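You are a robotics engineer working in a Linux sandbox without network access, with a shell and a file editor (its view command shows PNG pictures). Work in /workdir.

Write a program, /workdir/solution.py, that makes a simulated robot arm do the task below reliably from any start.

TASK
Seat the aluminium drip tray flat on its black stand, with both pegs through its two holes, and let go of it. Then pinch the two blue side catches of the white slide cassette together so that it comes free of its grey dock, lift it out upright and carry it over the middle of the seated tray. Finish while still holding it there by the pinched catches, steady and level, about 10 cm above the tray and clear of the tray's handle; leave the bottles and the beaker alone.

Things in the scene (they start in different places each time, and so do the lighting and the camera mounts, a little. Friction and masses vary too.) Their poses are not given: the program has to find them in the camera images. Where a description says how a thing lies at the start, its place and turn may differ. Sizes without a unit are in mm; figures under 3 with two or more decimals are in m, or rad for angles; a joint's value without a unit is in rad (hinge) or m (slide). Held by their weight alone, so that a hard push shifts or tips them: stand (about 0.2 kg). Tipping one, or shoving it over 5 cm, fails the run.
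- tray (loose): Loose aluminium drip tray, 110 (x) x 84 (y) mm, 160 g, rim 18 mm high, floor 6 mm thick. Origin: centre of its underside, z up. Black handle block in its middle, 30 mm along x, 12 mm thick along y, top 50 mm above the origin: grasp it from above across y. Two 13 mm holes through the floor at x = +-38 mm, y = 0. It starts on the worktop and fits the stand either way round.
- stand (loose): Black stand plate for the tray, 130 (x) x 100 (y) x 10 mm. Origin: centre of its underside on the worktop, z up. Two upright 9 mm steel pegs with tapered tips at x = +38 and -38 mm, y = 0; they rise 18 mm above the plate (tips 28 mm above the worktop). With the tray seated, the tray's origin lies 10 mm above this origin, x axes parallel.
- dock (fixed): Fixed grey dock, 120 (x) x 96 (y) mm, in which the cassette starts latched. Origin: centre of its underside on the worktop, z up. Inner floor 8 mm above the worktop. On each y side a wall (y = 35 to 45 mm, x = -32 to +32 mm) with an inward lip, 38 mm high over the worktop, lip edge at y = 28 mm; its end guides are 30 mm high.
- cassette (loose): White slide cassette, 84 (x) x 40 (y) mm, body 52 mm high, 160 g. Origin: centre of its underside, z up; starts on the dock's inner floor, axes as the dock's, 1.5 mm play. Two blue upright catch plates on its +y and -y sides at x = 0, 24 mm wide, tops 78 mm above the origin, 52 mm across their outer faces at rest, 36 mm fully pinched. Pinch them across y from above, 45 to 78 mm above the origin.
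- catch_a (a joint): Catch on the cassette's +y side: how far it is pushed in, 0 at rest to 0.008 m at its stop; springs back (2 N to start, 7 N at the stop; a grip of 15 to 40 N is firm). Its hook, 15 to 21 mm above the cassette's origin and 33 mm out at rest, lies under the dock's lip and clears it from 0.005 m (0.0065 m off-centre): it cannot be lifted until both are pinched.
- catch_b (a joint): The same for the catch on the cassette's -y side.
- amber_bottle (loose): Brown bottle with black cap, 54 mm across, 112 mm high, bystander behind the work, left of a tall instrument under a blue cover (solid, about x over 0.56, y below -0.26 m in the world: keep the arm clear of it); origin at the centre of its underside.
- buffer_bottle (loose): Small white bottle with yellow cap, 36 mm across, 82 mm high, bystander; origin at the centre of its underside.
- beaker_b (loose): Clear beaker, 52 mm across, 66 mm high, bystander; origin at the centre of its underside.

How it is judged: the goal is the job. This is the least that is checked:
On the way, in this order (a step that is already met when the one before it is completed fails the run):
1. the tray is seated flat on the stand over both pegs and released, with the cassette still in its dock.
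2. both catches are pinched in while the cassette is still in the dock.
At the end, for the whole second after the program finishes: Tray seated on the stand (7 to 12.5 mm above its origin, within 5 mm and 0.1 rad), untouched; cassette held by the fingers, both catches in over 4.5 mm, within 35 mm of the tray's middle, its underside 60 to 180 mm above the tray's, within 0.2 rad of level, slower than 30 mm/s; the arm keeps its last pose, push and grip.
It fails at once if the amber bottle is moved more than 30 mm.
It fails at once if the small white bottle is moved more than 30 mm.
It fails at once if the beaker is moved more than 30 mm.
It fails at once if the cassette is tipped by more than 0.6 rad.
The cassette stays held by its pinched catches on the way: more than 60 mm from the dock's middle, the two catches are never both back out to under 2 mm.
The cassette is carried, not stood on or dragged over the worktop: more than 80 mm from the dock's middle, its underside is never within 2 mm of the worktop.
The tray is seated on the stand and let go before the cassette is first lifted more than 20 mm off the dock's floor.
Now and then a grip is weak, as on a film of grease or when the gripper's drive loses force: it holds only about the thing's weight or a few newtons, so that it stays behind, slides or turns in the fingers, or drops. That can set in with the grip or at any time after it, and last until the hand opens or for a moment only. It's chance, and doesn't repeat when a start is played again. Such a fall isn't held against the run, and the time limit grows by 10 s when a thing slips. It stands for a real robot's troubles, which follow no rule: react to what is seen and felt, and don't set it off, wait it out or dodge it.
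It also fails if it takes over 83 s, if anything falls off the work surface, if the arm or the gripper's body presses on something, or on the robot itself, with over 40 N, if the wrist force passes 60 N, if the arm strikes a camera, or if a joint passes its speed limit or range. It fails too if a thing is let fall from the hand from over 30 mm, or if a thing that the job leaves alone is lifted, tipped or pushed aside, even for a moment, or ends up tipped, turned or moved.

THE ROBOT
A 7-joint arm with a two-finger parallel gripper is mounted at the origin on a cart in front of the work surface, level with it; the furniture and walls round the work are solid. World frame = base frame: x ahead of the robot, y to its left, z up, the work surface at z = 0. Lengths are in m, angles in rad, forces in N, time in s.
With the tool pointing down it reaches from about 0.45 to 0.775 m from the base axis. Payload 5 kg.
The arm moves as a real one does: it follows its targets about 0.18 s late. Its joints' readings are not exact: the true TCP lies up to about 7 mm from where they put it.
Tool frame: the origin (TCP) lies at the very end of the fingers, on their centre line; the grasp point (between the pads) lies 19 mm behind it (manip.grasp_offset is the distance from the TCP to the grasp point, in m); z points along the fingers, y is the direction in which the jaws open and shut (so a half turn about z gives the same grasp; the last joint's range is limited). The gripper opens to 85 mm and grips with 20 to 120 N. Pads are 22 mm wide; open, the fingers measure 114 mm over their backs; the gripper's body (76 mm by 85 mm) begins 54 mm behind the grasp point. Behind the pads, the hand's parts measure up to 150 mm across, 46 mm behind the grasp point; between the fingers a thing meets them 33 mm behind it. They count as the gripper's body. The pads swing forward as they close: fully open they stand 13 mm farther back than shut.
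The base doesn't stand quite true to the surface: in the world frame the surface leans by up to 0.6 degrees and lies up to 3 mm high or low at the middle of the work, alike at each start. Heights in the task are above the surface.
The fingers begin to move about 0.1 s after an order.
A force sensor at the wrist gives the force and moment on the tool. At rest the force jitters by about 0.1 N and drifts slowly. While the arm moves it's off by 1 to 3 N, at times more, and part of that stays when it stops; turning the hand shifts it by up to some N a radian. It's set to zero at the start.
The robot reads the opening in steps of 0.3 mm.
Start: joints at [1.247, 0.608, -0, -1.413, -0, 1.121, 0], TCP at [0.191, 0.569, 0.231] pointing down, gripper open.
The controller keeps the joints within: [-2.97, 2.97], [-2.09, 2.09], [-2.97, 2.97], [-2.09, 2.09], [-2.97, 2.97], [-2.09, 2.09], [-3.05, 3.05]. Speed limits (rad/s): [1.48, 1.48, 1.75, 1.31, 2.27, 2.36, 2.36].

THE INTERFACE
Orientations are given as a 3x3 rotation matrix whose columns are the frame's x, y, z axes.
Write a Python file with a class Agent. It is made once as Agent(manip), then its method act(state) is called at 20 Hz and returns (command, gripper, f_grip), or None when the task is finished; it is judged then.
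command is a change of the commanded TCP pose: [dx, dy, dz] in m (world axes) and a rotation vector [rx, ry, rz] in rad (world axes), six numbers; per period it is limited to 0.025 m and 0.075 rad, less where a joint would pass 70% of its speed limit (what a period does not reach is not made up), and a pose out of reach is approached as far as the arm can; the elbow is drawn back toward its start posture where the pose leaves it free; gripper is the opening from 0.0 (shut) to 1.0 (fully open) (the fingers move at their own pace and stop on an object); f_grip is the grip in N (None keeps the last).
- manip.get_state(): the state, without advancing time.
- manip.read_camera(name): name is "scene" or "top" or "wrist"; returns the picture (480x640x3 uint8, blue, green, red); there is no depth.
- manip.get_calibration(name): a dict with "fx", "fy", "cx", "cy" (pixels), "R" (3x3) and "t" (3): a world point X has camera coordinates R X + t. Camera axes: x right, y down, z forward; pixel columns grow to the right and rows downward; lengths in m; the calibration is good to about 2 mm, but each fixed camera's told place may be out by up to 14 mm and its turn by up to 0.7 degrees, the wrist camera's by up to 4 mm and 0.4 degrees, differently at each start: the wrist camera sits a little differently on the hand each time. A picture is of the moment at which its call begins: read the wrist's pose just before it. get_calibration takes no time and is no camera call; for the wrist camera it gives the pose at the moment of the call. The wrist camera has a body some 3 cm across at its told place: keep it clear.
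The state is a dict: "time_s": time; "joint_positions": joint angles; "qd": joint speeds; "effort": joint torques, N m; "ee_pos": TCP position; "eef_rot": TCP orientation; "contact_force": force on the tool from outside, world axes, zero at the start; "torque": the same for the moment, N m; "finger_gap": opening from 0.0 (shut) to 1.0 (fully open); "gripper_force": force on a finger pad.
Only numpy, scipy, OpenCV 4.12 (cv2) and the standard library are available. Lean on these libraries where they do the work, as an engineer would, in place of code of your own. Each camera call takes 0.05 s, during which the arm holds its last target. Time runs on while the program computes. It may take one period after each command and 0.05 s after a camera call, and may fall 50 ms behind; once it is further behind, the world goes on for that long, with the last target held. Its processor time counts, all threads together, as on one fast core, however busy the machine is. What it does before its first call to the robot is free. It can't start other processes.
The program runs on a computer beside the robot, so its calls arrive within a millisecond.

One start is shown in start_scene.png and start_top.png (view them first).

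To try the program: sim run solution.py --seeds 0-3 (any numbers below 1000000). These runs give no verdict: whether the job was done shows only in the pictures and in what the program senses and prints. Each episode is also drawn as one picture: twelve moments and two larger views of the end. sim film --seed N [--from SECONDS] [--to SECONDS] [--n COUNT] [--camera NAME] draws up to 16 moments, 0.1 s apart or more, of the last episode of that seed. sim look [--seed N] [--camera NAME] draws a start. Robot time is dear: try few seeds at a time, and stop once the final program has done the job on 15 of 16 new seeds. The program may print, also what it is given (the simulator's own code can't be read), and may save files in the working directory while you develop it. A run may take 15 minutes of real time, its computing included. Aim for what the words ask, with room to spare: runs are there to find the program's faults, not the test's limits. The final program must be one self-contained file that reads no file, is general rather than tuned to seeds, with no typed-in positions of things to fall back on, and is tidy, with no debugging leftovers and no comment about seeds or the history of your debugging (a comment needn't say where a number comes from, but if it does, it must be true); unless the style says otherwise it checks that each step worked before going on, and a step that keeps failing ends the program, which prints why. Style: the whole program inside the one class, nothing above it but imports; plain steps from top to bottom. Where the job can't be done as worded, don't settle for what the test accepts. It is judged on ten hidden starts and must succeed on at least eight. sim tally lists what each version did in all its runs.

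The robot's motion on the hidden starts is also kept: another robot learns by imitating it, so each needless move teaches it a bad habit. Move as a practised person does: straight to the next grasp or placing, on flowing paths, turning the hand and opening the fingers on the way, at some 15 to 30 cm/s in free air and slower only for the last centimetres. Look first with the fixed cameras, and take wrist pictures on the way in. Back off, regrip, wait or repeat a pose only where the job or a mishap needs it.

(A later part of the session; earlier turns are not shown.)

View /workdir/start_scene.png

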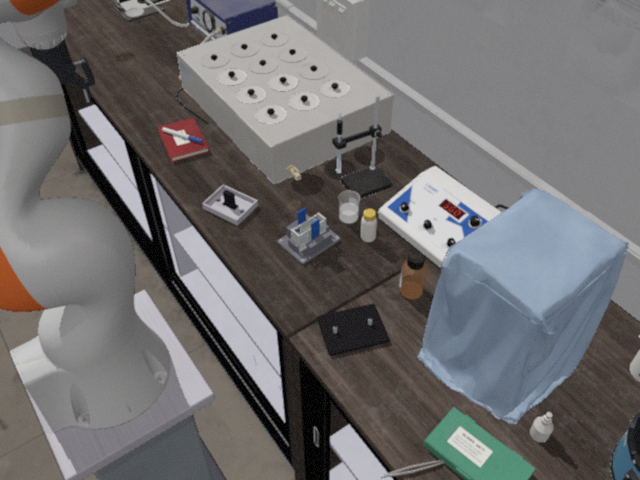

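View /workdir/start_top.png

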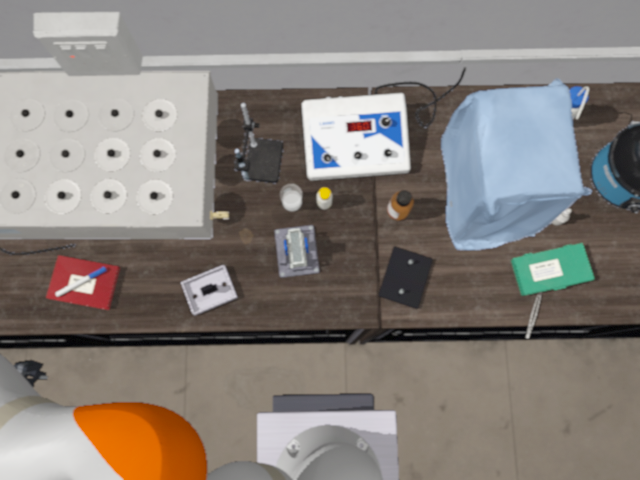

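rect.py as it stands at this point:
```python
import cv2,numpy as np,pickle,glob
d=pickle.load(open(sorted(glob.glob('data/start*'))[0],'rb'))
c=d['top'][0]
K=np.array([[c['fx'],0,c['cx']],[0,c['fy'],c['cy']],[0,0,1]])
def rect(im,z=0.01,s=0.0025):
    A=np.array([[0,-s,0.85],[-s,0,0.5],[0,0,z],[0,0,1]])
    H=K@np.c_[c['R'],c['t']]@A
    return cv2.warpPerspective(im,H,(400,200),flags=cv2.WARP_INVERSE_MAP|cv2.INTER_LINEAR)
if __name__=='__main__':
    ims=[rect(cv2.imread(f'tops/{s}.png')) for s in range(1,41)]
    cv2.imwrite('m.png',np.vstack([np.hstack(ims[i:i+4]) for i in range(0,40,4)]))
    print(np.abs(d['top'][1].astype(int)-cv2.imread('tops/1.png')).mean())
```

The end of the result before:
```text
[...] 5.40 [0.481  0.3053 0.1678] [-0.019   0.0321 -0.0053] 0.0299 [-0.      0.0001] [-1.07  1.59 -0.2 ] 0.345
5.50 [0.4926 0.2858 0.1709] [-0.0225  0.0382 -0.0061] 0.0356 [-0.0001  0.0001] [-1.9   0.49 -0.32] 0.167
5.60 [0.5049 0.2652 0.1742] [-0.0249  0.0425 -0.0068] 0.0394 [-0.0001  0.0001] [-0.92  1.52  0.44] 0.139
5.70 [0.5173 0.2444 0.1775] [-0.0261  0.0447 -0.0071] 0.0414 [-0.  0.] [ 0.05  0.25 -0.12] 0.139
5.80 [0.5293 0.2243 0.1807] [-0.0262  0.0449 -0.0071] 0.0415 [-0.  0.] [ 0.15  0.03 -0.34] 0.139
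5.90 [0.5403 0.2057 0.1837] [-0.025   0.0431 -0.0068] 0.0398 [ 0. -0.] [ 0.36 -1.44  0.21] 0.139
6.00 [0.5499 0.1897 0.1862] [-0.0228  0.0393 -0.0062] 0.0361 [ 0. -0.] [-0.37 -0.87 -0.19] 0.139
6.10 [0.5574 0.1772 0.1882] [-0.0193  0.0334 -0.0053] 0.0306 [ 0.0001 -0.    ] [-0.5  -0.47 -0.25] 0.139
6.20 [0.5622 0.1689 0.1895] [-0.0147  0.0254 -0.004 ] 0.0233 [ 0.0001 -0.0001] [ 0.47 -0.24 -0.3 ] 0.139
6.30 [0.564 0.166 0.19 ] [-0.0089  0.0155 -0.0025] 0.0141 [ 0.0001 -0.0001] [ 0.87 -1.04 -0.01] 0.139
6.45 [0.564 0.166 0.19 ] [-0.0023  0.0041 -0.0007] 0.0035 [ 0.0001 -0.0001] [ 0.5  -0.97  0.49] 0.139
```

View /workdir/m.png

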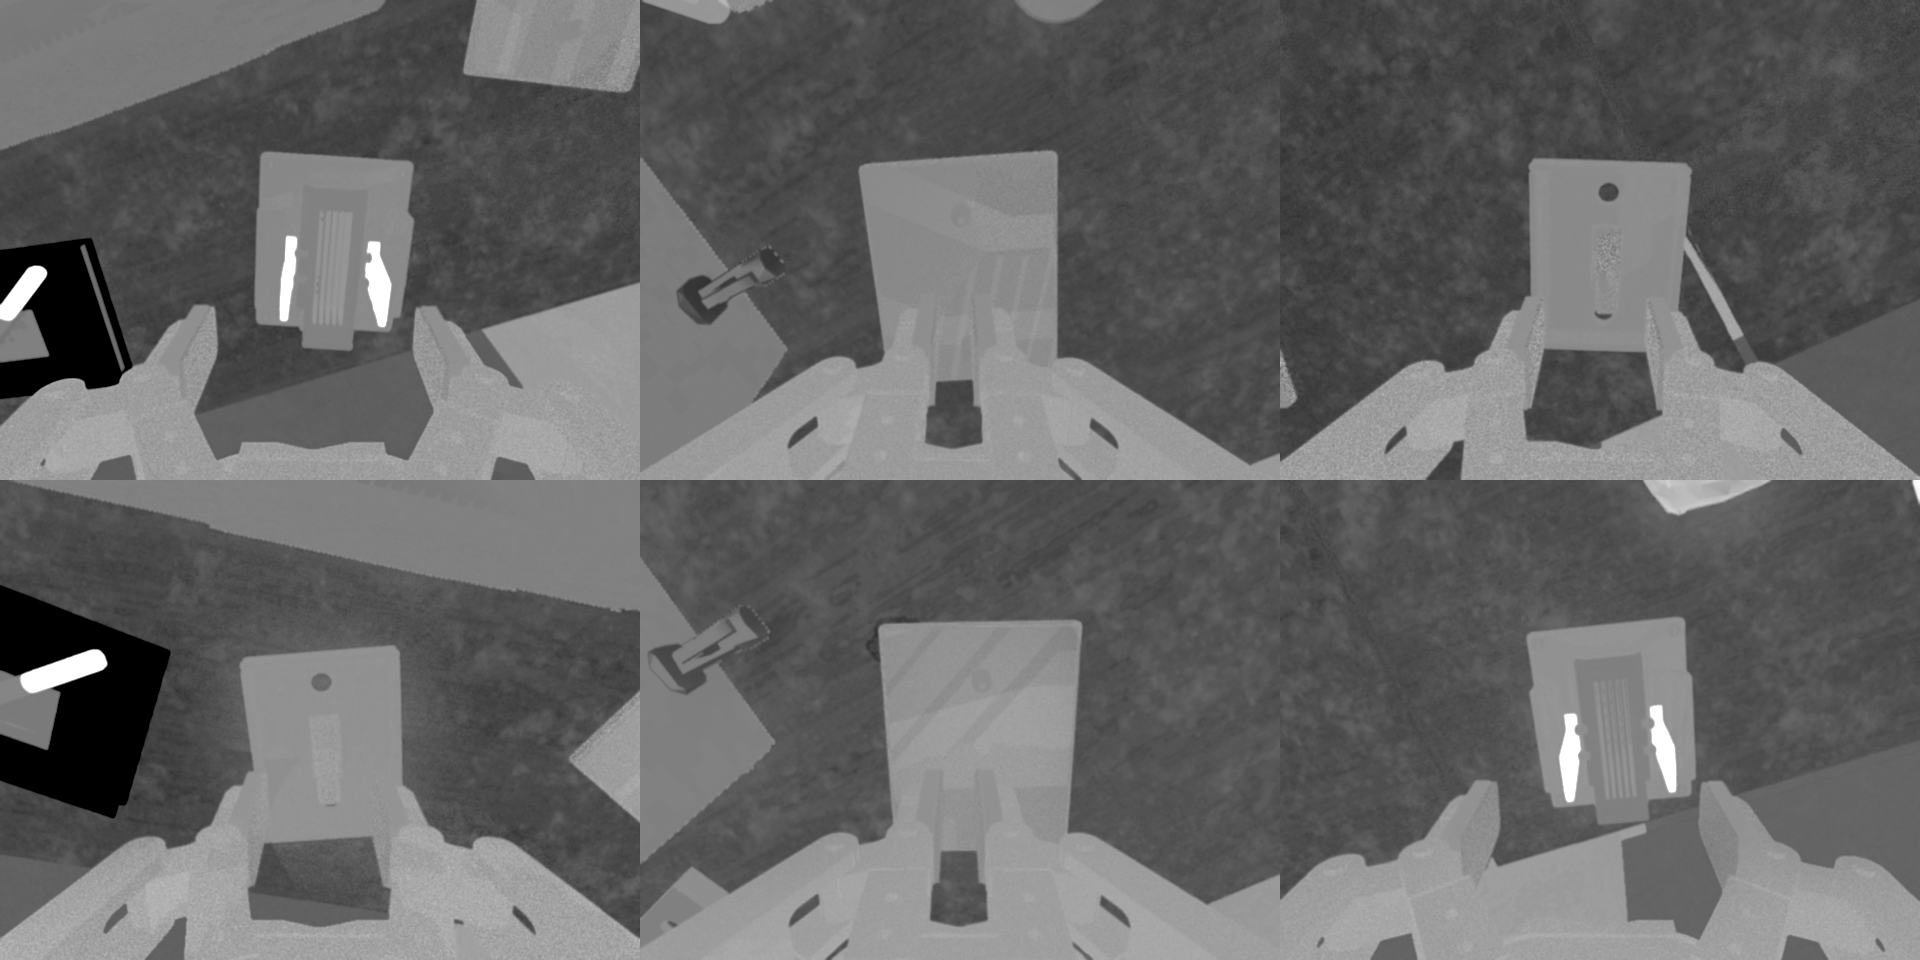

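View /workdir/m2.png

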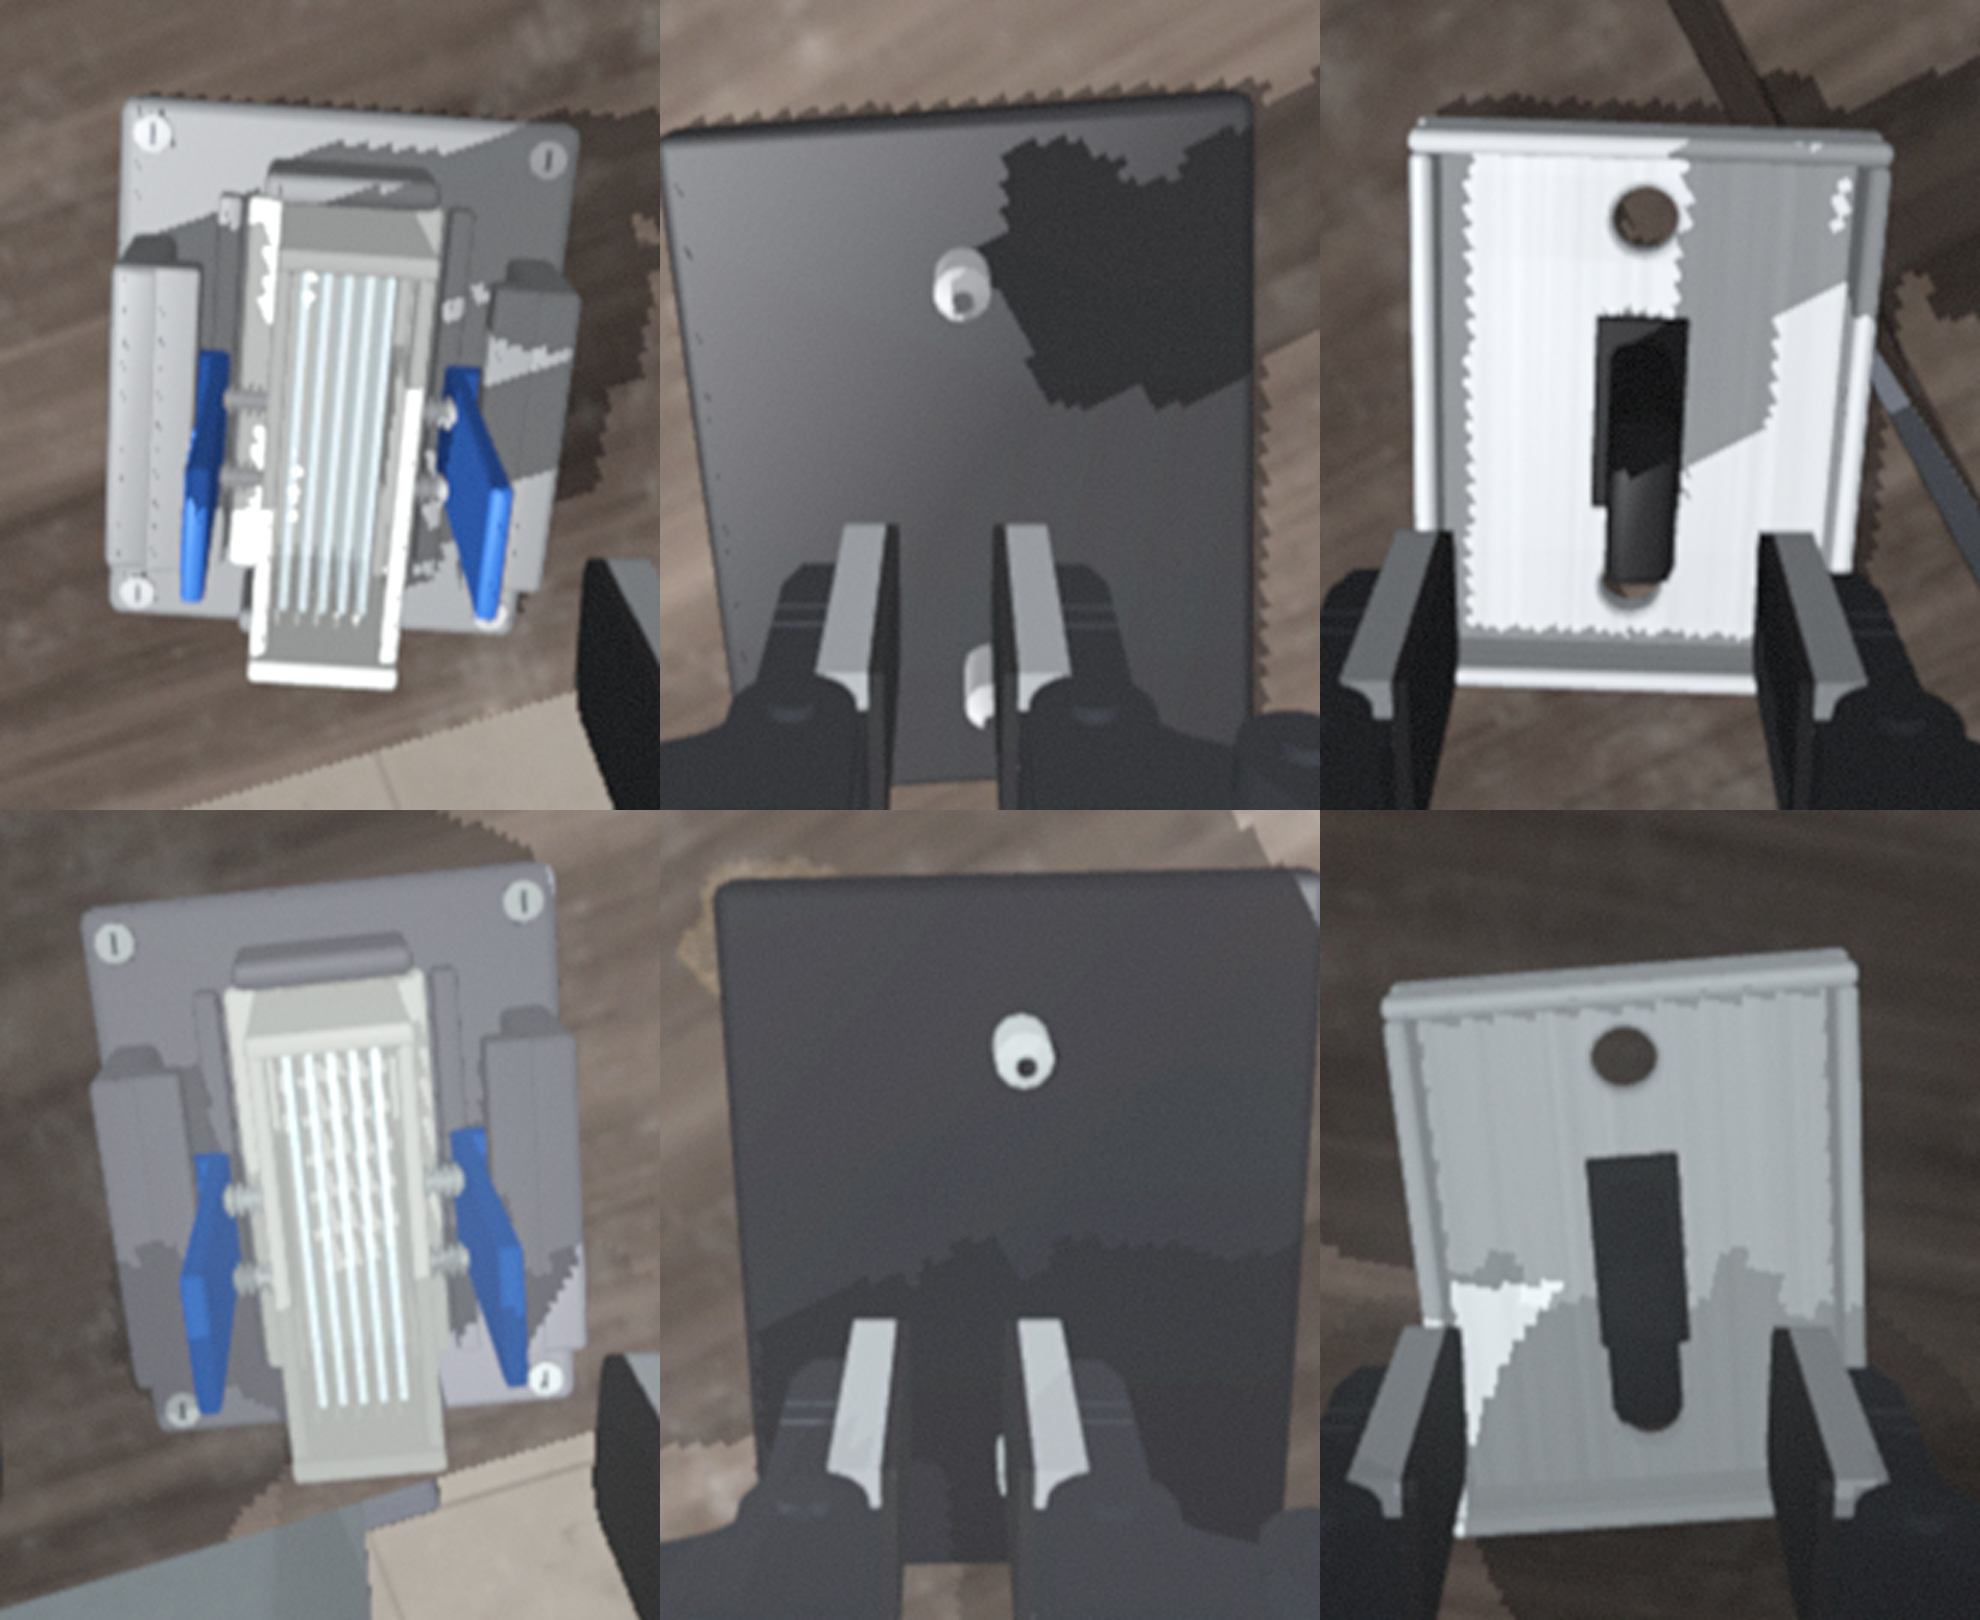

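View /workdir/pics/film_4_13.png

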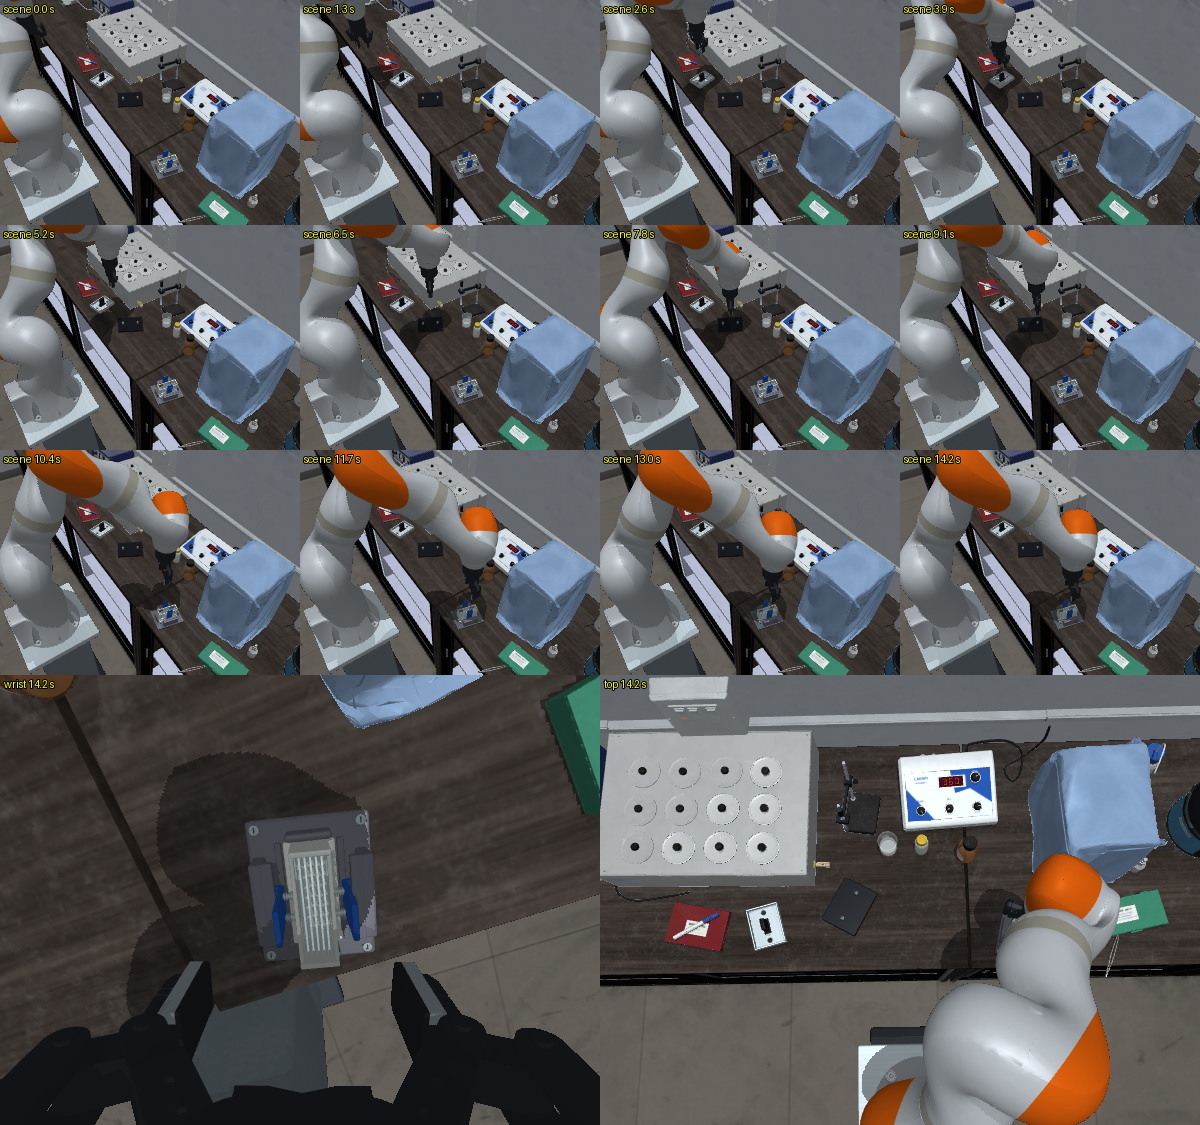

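```bash
cd /workdir; cat > solution.py <<'E'
import cv2
import numpy as np
from scipy.spatial.transform import Rotation


class Agent:
    """Seats the drip tray on its stand, then holds the pinched cassette over it.

    A pose is [x, y, z, yaw, pitch, roll]; the hand's pose has no pitch or roll
    when it points down. Each step is a generator that yields one command a period.
    """

    PERIOD = 0.05
    TRIES = 4
    STROKE = 0.085          # full opening of the fingers
    DOWN = np.diag([1.0, -1.0, -1.0, 1.0])
    METRIC = np.array([1, 1, 1, 0.24, 0.24, 0.24])     # path length per m and per rad
    CRUISE = 0.27
    INNER_REACH = 0.44
    CARRY_HEIGHT = 0.13     # clears the tallest loose thing, the amber bottle
    TRAY_GRASP = 0.025      # fingertips above the tray's origin
    CATCH_GRASP = 0.049     # fingertips above the cassette's origin
    INSTRUMENT = np.array([0.56, -0.26])    # corner of the covered instrument's keep-out zone

    # Outlines for the wrist camera: boxes (centre, size, edge radius) in mm.
    BOXES = {
        "tray": [((0, 0, 9), (110, 84, 18), 1.5)],
        "stand": [((0, 0, 5), (130, 100, 10), 2.0)],
        "cassette": [((0, 24, 48), (24, 4, 60), 1.0), ((0, -24, 48), (24, 4, 60), 1.0)],
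    }
    # Looks from above: height of the main face in m, then patches (x, y, length, width, BGR) in mm.
    WOOD = (58, 66, 80)
    LOOKS = {
        "cassette": (0.055, [(0, 0, 100, 76, (150, 145, 142)), (0, 0, 84, 36, (200, 200, 200)),
                             (0, 24, 26, 12, (170, 80, 30)), (0, -24, 26, 12, (170, 80, 30))]),
        "tray": (0.012, [(0, 0, 130, 104, WOOD), (0, 0, 110, 84, (210, 210, 210)),
                         (0, 0, 32, 16, (40, 40, 40)), (38, 0, 11, 11, WOOD), (-38, 0, 11, 11, WOOD)]),
        "stand": (0.010, [(0, 0, 154, 124, WOOD), (0, 0, 130, 100, (52, 50, 50)),
                          (38, 0, 8, 8, (130, 130, 130)), (-38, 0, 8, 8, (130, 130, 130))]),
    }
    CELL = 0.004
    TURNS = np.arange(-9, 9) * np.pi / 18

    def __init__(self, manip):
        cv2.setNumThreads(1)
        self.manip = manip
        self.templates = {name: [self.template(name, yaw) for yaw in self.TURNS] for name in self.LOOKS}
        self.pose = {}
        self.steps = self.job()

    def act(self, state):
        self.state = state
        return next(self.steps, None)

    # ------------------------------------------------------------------ geometry

    @staticmethod
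    def matrix(pose):
        frame = np.eye(4)
        frame[:3, :3] = Rotation.from_euler("ZYX", pose[3:]).as_matrix()
        frame[:3, 3] = pose[:3]
        return frame

    @staticmethod
    def vector(frame):
        return np.r_[frame[:3, 3], Rotation.from_matrix(frame[:3, :3]).as_euler("ZYX")]

    def hand_frame(self, state):
        frame = np.eye(4)
        frame[:3, :3], frame[:3, 3] = state["eef_rot"], state["ee_pos"]
        return frame @ self.DOWN

    @staticmethod
    def corners(centre, size):
        signs = np.array([(x, y, z) for x in (-1, 1) for y in (-1, 1) for z in (-1, 1)])
        return (np.array(centre) + signs * np.array(size) / 2) / 1000

    @staticmethod
    def project(camera, points):
        seen = points @ camera[:, :3].T + camera[:, 3]
        return seen[..., :2] / np.maximum(seen[..., 2:], 0.01)

    # ------------------------------------------------------------------ pictures

    def picture(self, name):
        state = self.manip.get_state()
        calibration = self.manip.get_calibration(name)
        return self.view(state, calibration, self.manip.read_camera(name))

    def view(self, state, c, image):
        lens = np.array([[c["fx"], 0, c["cx"]], [0, c["fy"], c["cy"]], [0, 0, 1]])
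        return {"image": image, "camera": lens @ np.c_[c["R"], c["t"]], "focal": c["fx"],
                "hand": self.hand_frame(state), "gap": state["finger_gap"] * self.STROKE}

    @staticmethod
    def shades(image):
        """Log brightness and blueness; shadows leave the blueness unchanged."""
        log = np.log(image.astype(np.float32) + 12)
        return cv2.GaussianBlur(np.dstack([log.mean(2), 2.5 * (log[..., 0] - log[..., 2])]), (0, 0), 0.8)

    def template(self, name, yaw):
        cells, fine = 49, 4
        canvas = np.full((cells * fine, cells * fine, 4), self.WOOD + (0,), np.uint8)
        turn = self.matrix([0, 0, 0, yaw, 0, 0])[:2, :2]
        for x, y, length, width, colour in self.LOOKS[name][1]:
            quad = self.corners((x, y, 0), (length, width, 0))[[0, 2, 6, 4], :2] @ turn.T
            pixels = (quad / self.CELL + cells / 2) * fine - 0.5
            cv2.fillConvexPoly(canvas, np.round(pixels * 16).astype(np.int32), colour + (255,), shift=4)
        canvas = cv2.resize(canvas, (cells, cells), interpolation=cv2.INTER_AREA)
        shades, mask = self.shades(canvas[..., :3]), (canvas[..., 3] > 128).astype(np.float32)
        shades = (shades - shades[mask > 0].mean(0)) * mask[..., None]
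        return shades / np.linalg.norm(shades), mask

    def spot(self, name, view, low, high, taken=()):
        """Best likeness of a thing between two corners on the worktop: rough pose and score."""
        margin = 24 * self.CELL
        origin = np.array(low) - margin
        size = np.ceil((np.array(high) + margin - origin) / self.CELL).astype(int)
        plane = np.array([[self.CELL, 0, origin[0]], [0, self.CELL, origin[1]],
                          [0, 0, self.LOOKS[name][0]], [0, 0, 1]])
        flat = self.shades(cv2.warpPerspective(cv2.blur(view["image"], (2, 2)), view["camera"] @ plane, tuple(size),
                                               flags=cv2.WARP_INVERSE_MAP | cv2.INTER_LINEAR,
                                               borderMode=cv2.BORDER_REPLICATE))
        layers = [*cv2.split(flat), (flat ** 2).sum(2)]
        scores = []
        for shades, mask in self.templates[name]:
            light, blue, square = (cv2.matchTemplate(layer, mask, cv2.TM_CCORR) for layer in layers)
            spread = np.maximum(square - (light ** 2 + blue ** 2) / mask.sum(), 5.0)
            scores.append(cv2.matchTemplate(flat, shades, cv2.TM_CCORR) / np.sqrt(spread))
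        scores = np.array(scores)
        x, y = np.meshgrid(low[0] + self.CELL * np.arange(scores.shape[2]),
                           low[1] + self.CELL * np.arange(scores.shape[1]))
        for other in taken:
            scores[:, np.hypot(x - other[0], y - other[1]) < 0.07] = 0
        turn, row, column = np.unravel_index(scores.argmax(), scores.shape)
        return np.array([x[row, column], y[row, column], 0, self.TURNS[turn], 0, 0]), scores.max()

    def contrast(self, name, view):
        """A picture in which the thing is brighter than whatever lies round it."""
        blue, _, red = cv2.split(cv2.GaussianBlur(view["image"], (0, 0), 0.7).astype(np.float32) + 5)
        blueness = cv2.log(blue / red)
        if name == "tray":
            return 0.2 * cv2.log(blue) + 0.4 * blueness
        return blueness if name == "stand" else 0.4 * np.clip(blueness - 0.15, 0, 0.8)

    def hidden(self, view, load):
        """Mask of the pixels that the gripper and a held tray cover."""
        side = 500 * view["gap"] + 8
        boxes = [(view["hand"], (0, side, 28), (26, 24, 58)), (view["hand"], (0, -side, 28), (26, 24, 58)),
                 (view["hand"], (0, 0, 80), (32, 170, 66))]
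        if load is not None:
            boxes.append((view["hand"] @ load, (0, 0, 9), (114, 88, 20)))
        mask = np.ones(view["image"].shape[:2], np.uint8)
        mask[6:-6, 6:-6] = 0
        for frame, centre, size in boxes:
            pixels = self.project(view["camera"] @ frame, self.corners(centre, size))
            cv2.fillConvexPoly(mask, cv2.convexHull(np.round(pixels).astype(np.int32)), 1)
        return mask

    def outline(self, name, view, pose, mask):
        """Visible points on a thing's outline, their outward normals and edge radii in pixels."""
        camera = view["camera"] @ self.matrix(pose)
        rows = []
        for centre, size, radius in self.BOXES[name]:
            corners = self.corners(centre, np.array(size) - 2 * radius)
            pixels = self.project(camera, corners)
            ring = cv2.convexHull(pixels.astype(np.float32), returnPoints=False).ravel()
            for a, b in zip(ring, np.roll(ring, -1)):
                along = pixels[b] - pixels[a]
                length = np.linalg.norm(along)
                count = int(min(length, 400) / (2 if name == "cassette" else 4))
                points = np.linspace(corners[a], corners[b], count + 2)[1:-1]
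                normal = np.array([along[1], -along[0]]) / max(length, 1e-6)
                rows.append(np.c_[points, np.tile([*normal, radius / 1000], (count, 1))])
        rows = np.vstack(rows)
        if name == "cassette":
            rows = rows[rows[:, 2] > 0.052]     # the body hides the catches' lower parts
        points, normals = rows[:, :3], rows[:, 3:5]
        rounding = rows[:, 5] * view["focal"] / (points @ camera[2, :3] + camera[2, 3])
        u, v = np.round(self.project(camera, points) + normals * rounding[:, None]).astype(int).T
        free = mask[np.clip(v, 0, mask.shape[0] - 1), np.clip(u, 0, mask.shape[1] - 1)] == 0
        return points[free], normals[free], rounding[free]

    @staticmethod
    def sample(layer, pixels):
        return cv2.remap(layer, pixels.astype(np.float32), None, cv2.INTER_LINEAR, borderMode=cv2.BORDER_REPLICATE)

    def sweep(self, name, view, pose, layer, mask, reach):
        """Slides and turns the outline about a rough pose to where its edges are strongest."""
        points, normals, _ = self.outline(name, view, pose, mask)
        if len(points) < 20:
            return pose
        keep = slice(None, None, max(1, len(points) // 50))
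        points, normals = points[keep], normals[keep]
        soft = cv2.GaussianBlur(layer, (0, 0), 2.0)
        steps = np.arange(-reach, reach + 1e-4, 0.003)
        shifts = np.array([(x, y, 0) for x in steps for y in steps])
        best = (-np.inf, pose)
        for turn in np.arange(-3, 4) * 0.06:
            turned = pose + [0, 0, 0, turn, 0, 0]
            frame = self.matrix(turned)
            pixels = self.project(view["camera"], points @ frame[:3, :3].T + frame[:3, 3] + shifts[:, None])
            step = self.sample(soft, pixels - 3 * normals) - self.sample(soft, pixels + 3 * normals)
            score = (np.clip(step, -0.2, 0.2) * (self.sample(mask, pixels) == 0)).sum(1)
            if score.max() > best[0]:
                best = (score.max(), turned + np.r_[shifts[score.argmax()], 0, 0, 0])
        return best[1]

    def measure(self, name, view, guess, doubt, load=None, reach=0.0):
        """Fits a thing's outline to a wrist picture; None if it does not show there.

        doubt is how far each part of the guessed pose may be out, reach how far to search first.
        """
        layer, mask = self.contrast(name, view), self.hidden(view, load)
        pose = self.sweep(name, view, guess, layer, mask, reach) if reach else guess.copy()
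        for span in (12, 7, 4, 3):
            points, normals, rounding = self.outline(name, view, pose, mask)
            if len(points) < 25:
                return None

            def across(p):
                return (self.project(view["camera"] @ self.matrix(p), points) * normals).sum(1) + rounding

            start = self.project(view["camera"] @ self.matrix(pose), points) + normals * rounding[:, None]
            offsets = np.arange(-span - 2, span + 2.1, 0.5)
            profile = self.sample(layer, start[:, None] + offsets[:, None] * normals[:, None])
            slope = profile[:, :-4] - profile[:, 4:]
            peak = slope[:, 2:-2].argmax(1)[:, None] + np.arange(5)
            near = np.maximum(np.take_along_axis(slope, peak, 1), 1e-6)
            strong = near[:, 2] > 0.07
            near = near - near.min(1, keepdims=True) + 1e-6
            edge = across(pose) + (near * offsets[peak + 2]).sum(1) / near.sum(1)
            jacobian = np.array([across(pose + step) - across(pose) for step in np.eye(6) * 1e-4]).T / 1e-4
            for _ in range(4):
                miss = edge - across(pose)
                weight = 0.1 * strong / (1 + (miss / (span / 4)) ** 2) ** 2
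                pose = pose + np.linalg.solve((jacobian.T * weight) @ jacobian + np.diag(doubt ** -2),
                                              jacobian.T @ (weight * miss) + (guess - pose) / doubt ** 2)
        miss = edge - across(pose)
        good = strong & (np.abs(miss) < 1.5)
        self.dbg = (name, len(points), good.mean(), miss[good].std() if good.any() else 0, pose, start + normals * (edge - (start * normals).sum(1))[:, None], start, good)
        spread = np.linalg.eigvalsh(normals[good].T @ normals[good])[0]
        return pose if good.mean() > 0.6 and spread > 3 else None

    def job(self):
        yield
E
cat > t1.py <<'E'
import cv2,numpy as np,time,pickle,glob
from solution import Agent
from rect import c,d
np.set_printoptions(precision=4,suppress=True,linewidth=200)
A=Agent(None)
out=[]
for s in range(1,41):
    v=A.view(d['state'],c,cv2.imread(f'tops/{s}.png')); t=time.time(); taken=[]; r=''
    for k in A.LOOKS:
        p,sc=A.spot(k,v,(0.33,-0.42),(0.66,0.48),taken); taken.append(p)
        r+='%s %.2f (%.2f) | '%(p[[0,1,3]].round(2),sc,A.spot(k,v,(0.33,-0.42),(0.66,0.48),taken)[1])
    print(s,r,'%.2f'%((time.time()-t)/2))
for f in sorted(glob.glob('data/probe*')):
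    P,pics,log=pickle.load(open(f,'rb'))
    for tag,n,st,cal,im in pics:
        if n!='wrist': continue
        k={'dock':'cassette'}.get(tag,tag); g=P[tag][0]; g=np.array([g[0],g[1],0.008*(k=='cassette'),g[2],0,0])
        v=A.view(st,cal,im); t=time.time()
        p=A.measure(k,v,g,np.array([.03,.03,.008,.2,.01,.01]),reach=0.036)
        print(k,p,A.dbg[1:4],'%.3f'%(time.time()-t))
        im=im.copy(); im[A.hidden(v,None)>0,1]+=30
        im=cv2.resize(im,None,fx=2,fy=2)
        for q,gd in zip(A.dbg[6],A.dbg[7]): cv2.circle(im,tuple(np.round(q*2+.5).astype(int)),1,(0,255,0) if gd else (0,0,255),-1)
        out.append(im[200:800,380:900])
cv2.imwrite('m.png',np.vstack([np.hstack(out[2:9:3]),np.hstack(out[11::3])]))
E
python3 t1.py
```

View /workdir/m.png

```text
1 [ 0.49 -0.01  0.35] 0.93 (0.40) | [0.43 0.26 0.7 ] 0.94 (0.47) | [ 0.52 -0.2  -0.17] 0.93 (0.49) |  0.30
2 [ 0.42  0.34 -0.35] 0.90 (0.42) | [ 0.44 -0.08 -0.52] 0.96 (0.52) | [ 0.53  0.16 -0.52] 0.91 (0.51) |  0.30
3 [0.42 0.04 0.  ] 0.86 (0.43) | [0.45 0.24 1.4 ] 0.97 (0.50) | [ 0.42 -0.29 -0.35] 0.90 (0.49) |  0.31
4 [ 0.38  0.25 -0.35] 0.92 (0.42) | [ 0.43 -0.24  1.05] 0.93 (0.49) | [ 0.47 -0.   -0.35] 0.95 (0.51) |  0.26
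5 [ 0.41 -0.2  -0.17] 0.87 (0.44) | [ 0.47  0.   -1.57] 0.97 (0.48) | [ 0.41  0.37 -0.52] 0.92 (0.51) |  0.27
6 [ 0.39 -0.24 -0.17] 0.89 (0.39) | [ 0.57  0.03 -0.52] 0.93 (0.44) | [ 0.43  0.32 -0.17] 0.93 (0.52) |  0.31
7 [ 0.5  -0.19 -0.17] 0.90 (0.46) | [ 0.41  0.36 -0.87] 0.93 (0.50) | [0.49 0.09 0.52] 0.92 (0.50) |  0.28
8 [0.38 0.3  0.35] 0.87 (0.40) | [ 0.42  0.12 -0.87] 0.96 (0.47) | [ 0.41 -0.18  0.  ] 0.88 (0.51) |  0.28
9 [ 0.38 -0.18  0.17] 0.90 (0.45) | [0.4  0.22 1.05] 0.96 (0.59) | [ 0.48 -0.01  0.35] 0.90 (0.52) |  0.28
10 [ 0.45 -0.12 -0.35] 0.86 (0.43) | [0.43 0.26 0.17] 0.94 (0.46) | [0.47 0.1  0.52] 0.91 (0.49) |  0.30
11 [ 0.42  0.41 -0.52] 0.90 (0.41) | [0.38 0.2  1.4 ] 0.94 (0.45) | [ 0.37 -0.28 -0.35] 0.89 (0.49) |  0.29
12 [ 0.43 -0.13 -0.35] 0.87 (0.43) | [0.41 0.4  0.87] 0.93 (0.51) | [ 0.48  0.15 -0.35] 0.91 (0.52) |  0.29
13 [ 0.41 -0.26 -0.17] 0.90 (0.47) | [0.45 0.4  0.17] 0.92 (0.48) | [ 0.49  0.18 -0.52] 0.93 (0.48) |  0.28
14 [0.45 0.02 0.35] 0.91 (0.40) | [0.39 0.37 0.7 ] 0.94 (0.47) | [ 0.48 -0.12  0.17] 0.95 (0.47) |  0.30
15 [ 0.45  0.38 -0.52] 0.87 (0.39) | [0.41 0.14 1.05] 0.97 (0.62) | [ 0.43 -0.18 -0.17] 0.80 (0.50) |  0.31
16 [ 0.43 -0.25 -0.17] 0.89 (0.42) | [0.41 0.2  1.22] 0.96 (0.49) | [0.47 0.06 0.35] 0.95 (0.52) |  0.31
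17 [ 0.44  0.37 -0.17] 0.88 (0.41) | [0.42 0.   0.87] 0.96 (0.51) | [ 0.48 -0.21  0.17] 0.97 (0.48) |  0.29
18 [ 0.47  0.38 -0.52] 0.89 (0.43) | [0.48 0.15 1.05] 0.96 (0.45) | [ 0.41 -0.24  0.  ] 0.90 (0.51) |  0.28
19 [ 0.51  0.1  -0.52] 0.89 (0.41) | [ 0.42  0.24 -0.17] 0.96 (0.44) | [ 0.41 -0.13  0.  ] 0.93 (0.49) |  0.29
20 [0.4  0.25 0.17] 0.92 (0.42) | [ 0.46  0.1  -1.4 ] 0.91 (0.44) | [ 0.48 -0.22  0.52] 0.87 (0.42) |  0.29
21 [ 0.44 -0.17 -0.35] 0.85 (0.39) | [0.39 0.06 1.05] 0.96 (0.54) | [ 0.52  0.22 -0.52] 0.87 (0.52) |  0.29
22 [ 0.39 -0.13  0.17] 0.90 (0.42) | [0.38 0.01 0.52] 0.93 (0.49) | [0.43 0.31 0.35] 0.92 (0.53) |  0.29
23 [ 0.43  0.41 -0.35] 0.90 (0.42) | [ 0.43 -0.25 -0.52] 0.94 (0.48) | [ 0.46  0.08 -0.17] 0.93 (0.48) |  0.26
24 [0.47 0.24 0.  ] 0.88 (0.40) | [ 0.37 -0.22 -1.57] 0.95 (0.48) | [ 0.43  0.   -0.52] 0.93 (0.52) |  0.29
25 [ 0.44 -0.28  0.  ] 0.90 (0.39) | [0.51 0.18 1.05] 0.92 (0.45) | [0.49 0.01 0.35] 0.91 (0.50) |  0.27
26 [0.48 0.02 0.17] 0.87 (0.42) | [ 0.46  0.3  -1.57] 0.94 (0.47) | [ 0.45 -0.19 -0.35] 0.95 (0.51) |  0.29
27 [ 0.43  0.27 -0.17] 0.92 (0.43) | [ 0.51 -0.18  0.17] 0.94 (0.46) | [ 0.49  0.06 -0.35] 0.94 (0.51) |  0.29
28 [ 0.47  0.12 -0.35] 0.90 (0.45) | [ 0.4   0.32 -1.57] 0.92 (0.57) | [ 0.46 -0.04  0.52] 0.91 (0.51) |  0.29
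29 [ 0.43  0.4  -0.35] 0.90 (0.41) | [ 0.35 -0.3  -1.4 ] 0.96 (0.56) | [ 0.37 -0.04 -0.17] 0.96 (0.49) |  0.26
30 [ 0.51 -0.2   0.  ] 0.90 (0.39) | [ 0.56  0.02 -1.22] 0.94 (0.46) | [ 0.44  0.27 -0.35] 0.90 (0.49) |  0.29
31 [ 0.49 -0.2   0.  ] 0.87 (0.38) | [0.41 0.27 0.87] 0.92 (0.69) | [ 0.52  0.08 -0.35] 0.74 (0.51) |  0.27
32 [ 0.44  0.42 -0.17] 0.88 (0.38) | [ 0.43  0.23 -0.17] 0.93 (0.52) | [ 0.44 -0.17  0.17] 0.89 (0.53) |  0.28
33 [ 0.35 -0.24 -0.35] 0.91 (0.43) | [0.43 0.35 0.52] 0.93 (0.51) | [0.49 0.1  0.  ] 0.91 (0.54) |  0.29
34 [0.44 0.27 0.17] 0.92 (0.40) | [0.41 0.06 0.52] 0.95 (0.50) | [ 0.45 -0.19  0.35] 0.93 (0.49) |  0.27
35 [ 0.44 -0.14  0.52] 0.91 (0.38) | [0.43 0.05 0.52] 0.93 (0.45) | [0.44 0.32 0.35] 0.90 (0.50) |  0.27
36 [ 0.47  0.02 -0.17] 0.80 (0.46) | [ 0.39 -0.28 -0.7 ] 0.94 (0.46) | [0.41 0.31 0.35] 0.92 (0.50) |  0.28
37 [0.41 0.39 0.17] 0.89 (0.42) | [ 0.41 -0.32 -0.87] 0.90 (0.52) | [ 0.51  0.08 -0.52] 0.93 (0.51) |  0.28
38 [0.41 0.3  0.  ] 0.88 (0.38) | [ 0.45  0.13 -1.4 ] 0.92 (0.50) | [ 0.35 -0.21 -0.17] 0.92 (0.52) |  0.30
39 [ 0.53 -0.01 -0.35] 0.78 (0.38) | [ 0.45 -0.27  1.4 ] 0.87 (0.45) | [ 0.47  0.39 -0.35] 0.90 (0.51) |  0.29
40 [ 0.42  0.03 -0.52] 0.90 (0.39) | [ 0.43 -0.25  0.17] 0.93 (0.51) | [ 0.48  0.35 -0.35] 0.90 (0.50) |  0.28
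cassette [ 0.4362  0.3496  0.0093 -0.4082 -0.0001  0.0001] (55, np.float64(1.0), np.float64(0.2830571225854248)) 0.034
cassette [ 0.436   0.3497  0.0087 -0.4133 -0.0001  0.0003] (56, np.float64(1.0), np.float64(0.2738554708938276)) 0.035
cassette [ 0.436   0.3495  0.008  -0.4162 -0.      0.0004] (81, np.float64(1.0), np.float64(0.42123108400353476)) 0.038
stand [ 0.5493  0.1676 -0.0011 -0.4532 -0.0004  0.0001] (107, np.float64(1.0), np.float64(0.2229043779129523)) 0.027
stand [ 0.5491  0.1681 -0.0011 -0.4534 -0.0004  0.    ] (100, np.float64(1.0), np.float64(0.1996106565499733)) 0.022
stand [ 0.5496  0.1675 -0.0001 -0.4525 -0.0002 -0.    ] (122, np.float64(1.0), np.float64(0.1531635388529304)) 0.030
tray [ 0.4626 -0.0835  0.0079 -0.5559 -0.0001 -0.0004] (108, np.float64(1.0), np.float64(0.2011454197597792)) 0.026
tray [ 0.4627 -0.0834  0.0078 -0.5557  0.     -0.0002] (110, np.float64(0.990909090909091), np.float64(0.23200679634815022)) 0.028
tray [ 0.4627 -0.084   0.0056 -0.5562 -0.     -0.0001] (91, np.float64(0.978021978021978), np.float64(0.20609904954293712)) 0.030
tray [ 0.4602  0.4018  0.0065  0.2543  0.0002 -0.0001] (106, np.float64(1.0), np.float64(0.1499252567434877)) 0.025
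tray [0.4604 0.4018 0.0066 0.254  0.0003 0.0001] (106, np.float64(1.0), np.float64(0.14547452092100033)) 0.025
tray [ 0.4604  0.4013  0.0047  0.2541 -0.0001 -0.    ] (85, np.float64(1.0), np.float64(0.13207229318229388)) 0.027
stand [ 0.5083  0.1813  0.0007 -0.5038 -0.0004 -0.0002] (116, np.float64(1.0), np.float64(0.23401085829923288)) 0.026
stand [ 0.5082  0.1813  0.0004 -0.5037 -0.0003 -0.0001] (107, np.float64(1.0), np.float64(0.23242111020947906)) 0.024
stand [ 0.5085  0.1809  0.0021 -0.5044 -0.0004  0.    ] (125, np.float64(1.0), np.float64(0.16380975642908094)) 0.027
cassette None (55, np.float64(0.8727272727272727), np.float64(0.20816267649639447)) 0.022
cassette None (56, np.float64(0.875), np.float64(0.23523695154914137)) 0.023
cassette [ 0.4263 -0.2584  0.0144 -0.2506 -0.0001  0.0002] (79, np.float64(0.9367088607594937), np.float64(0.4428611764031591)) 0.029
```

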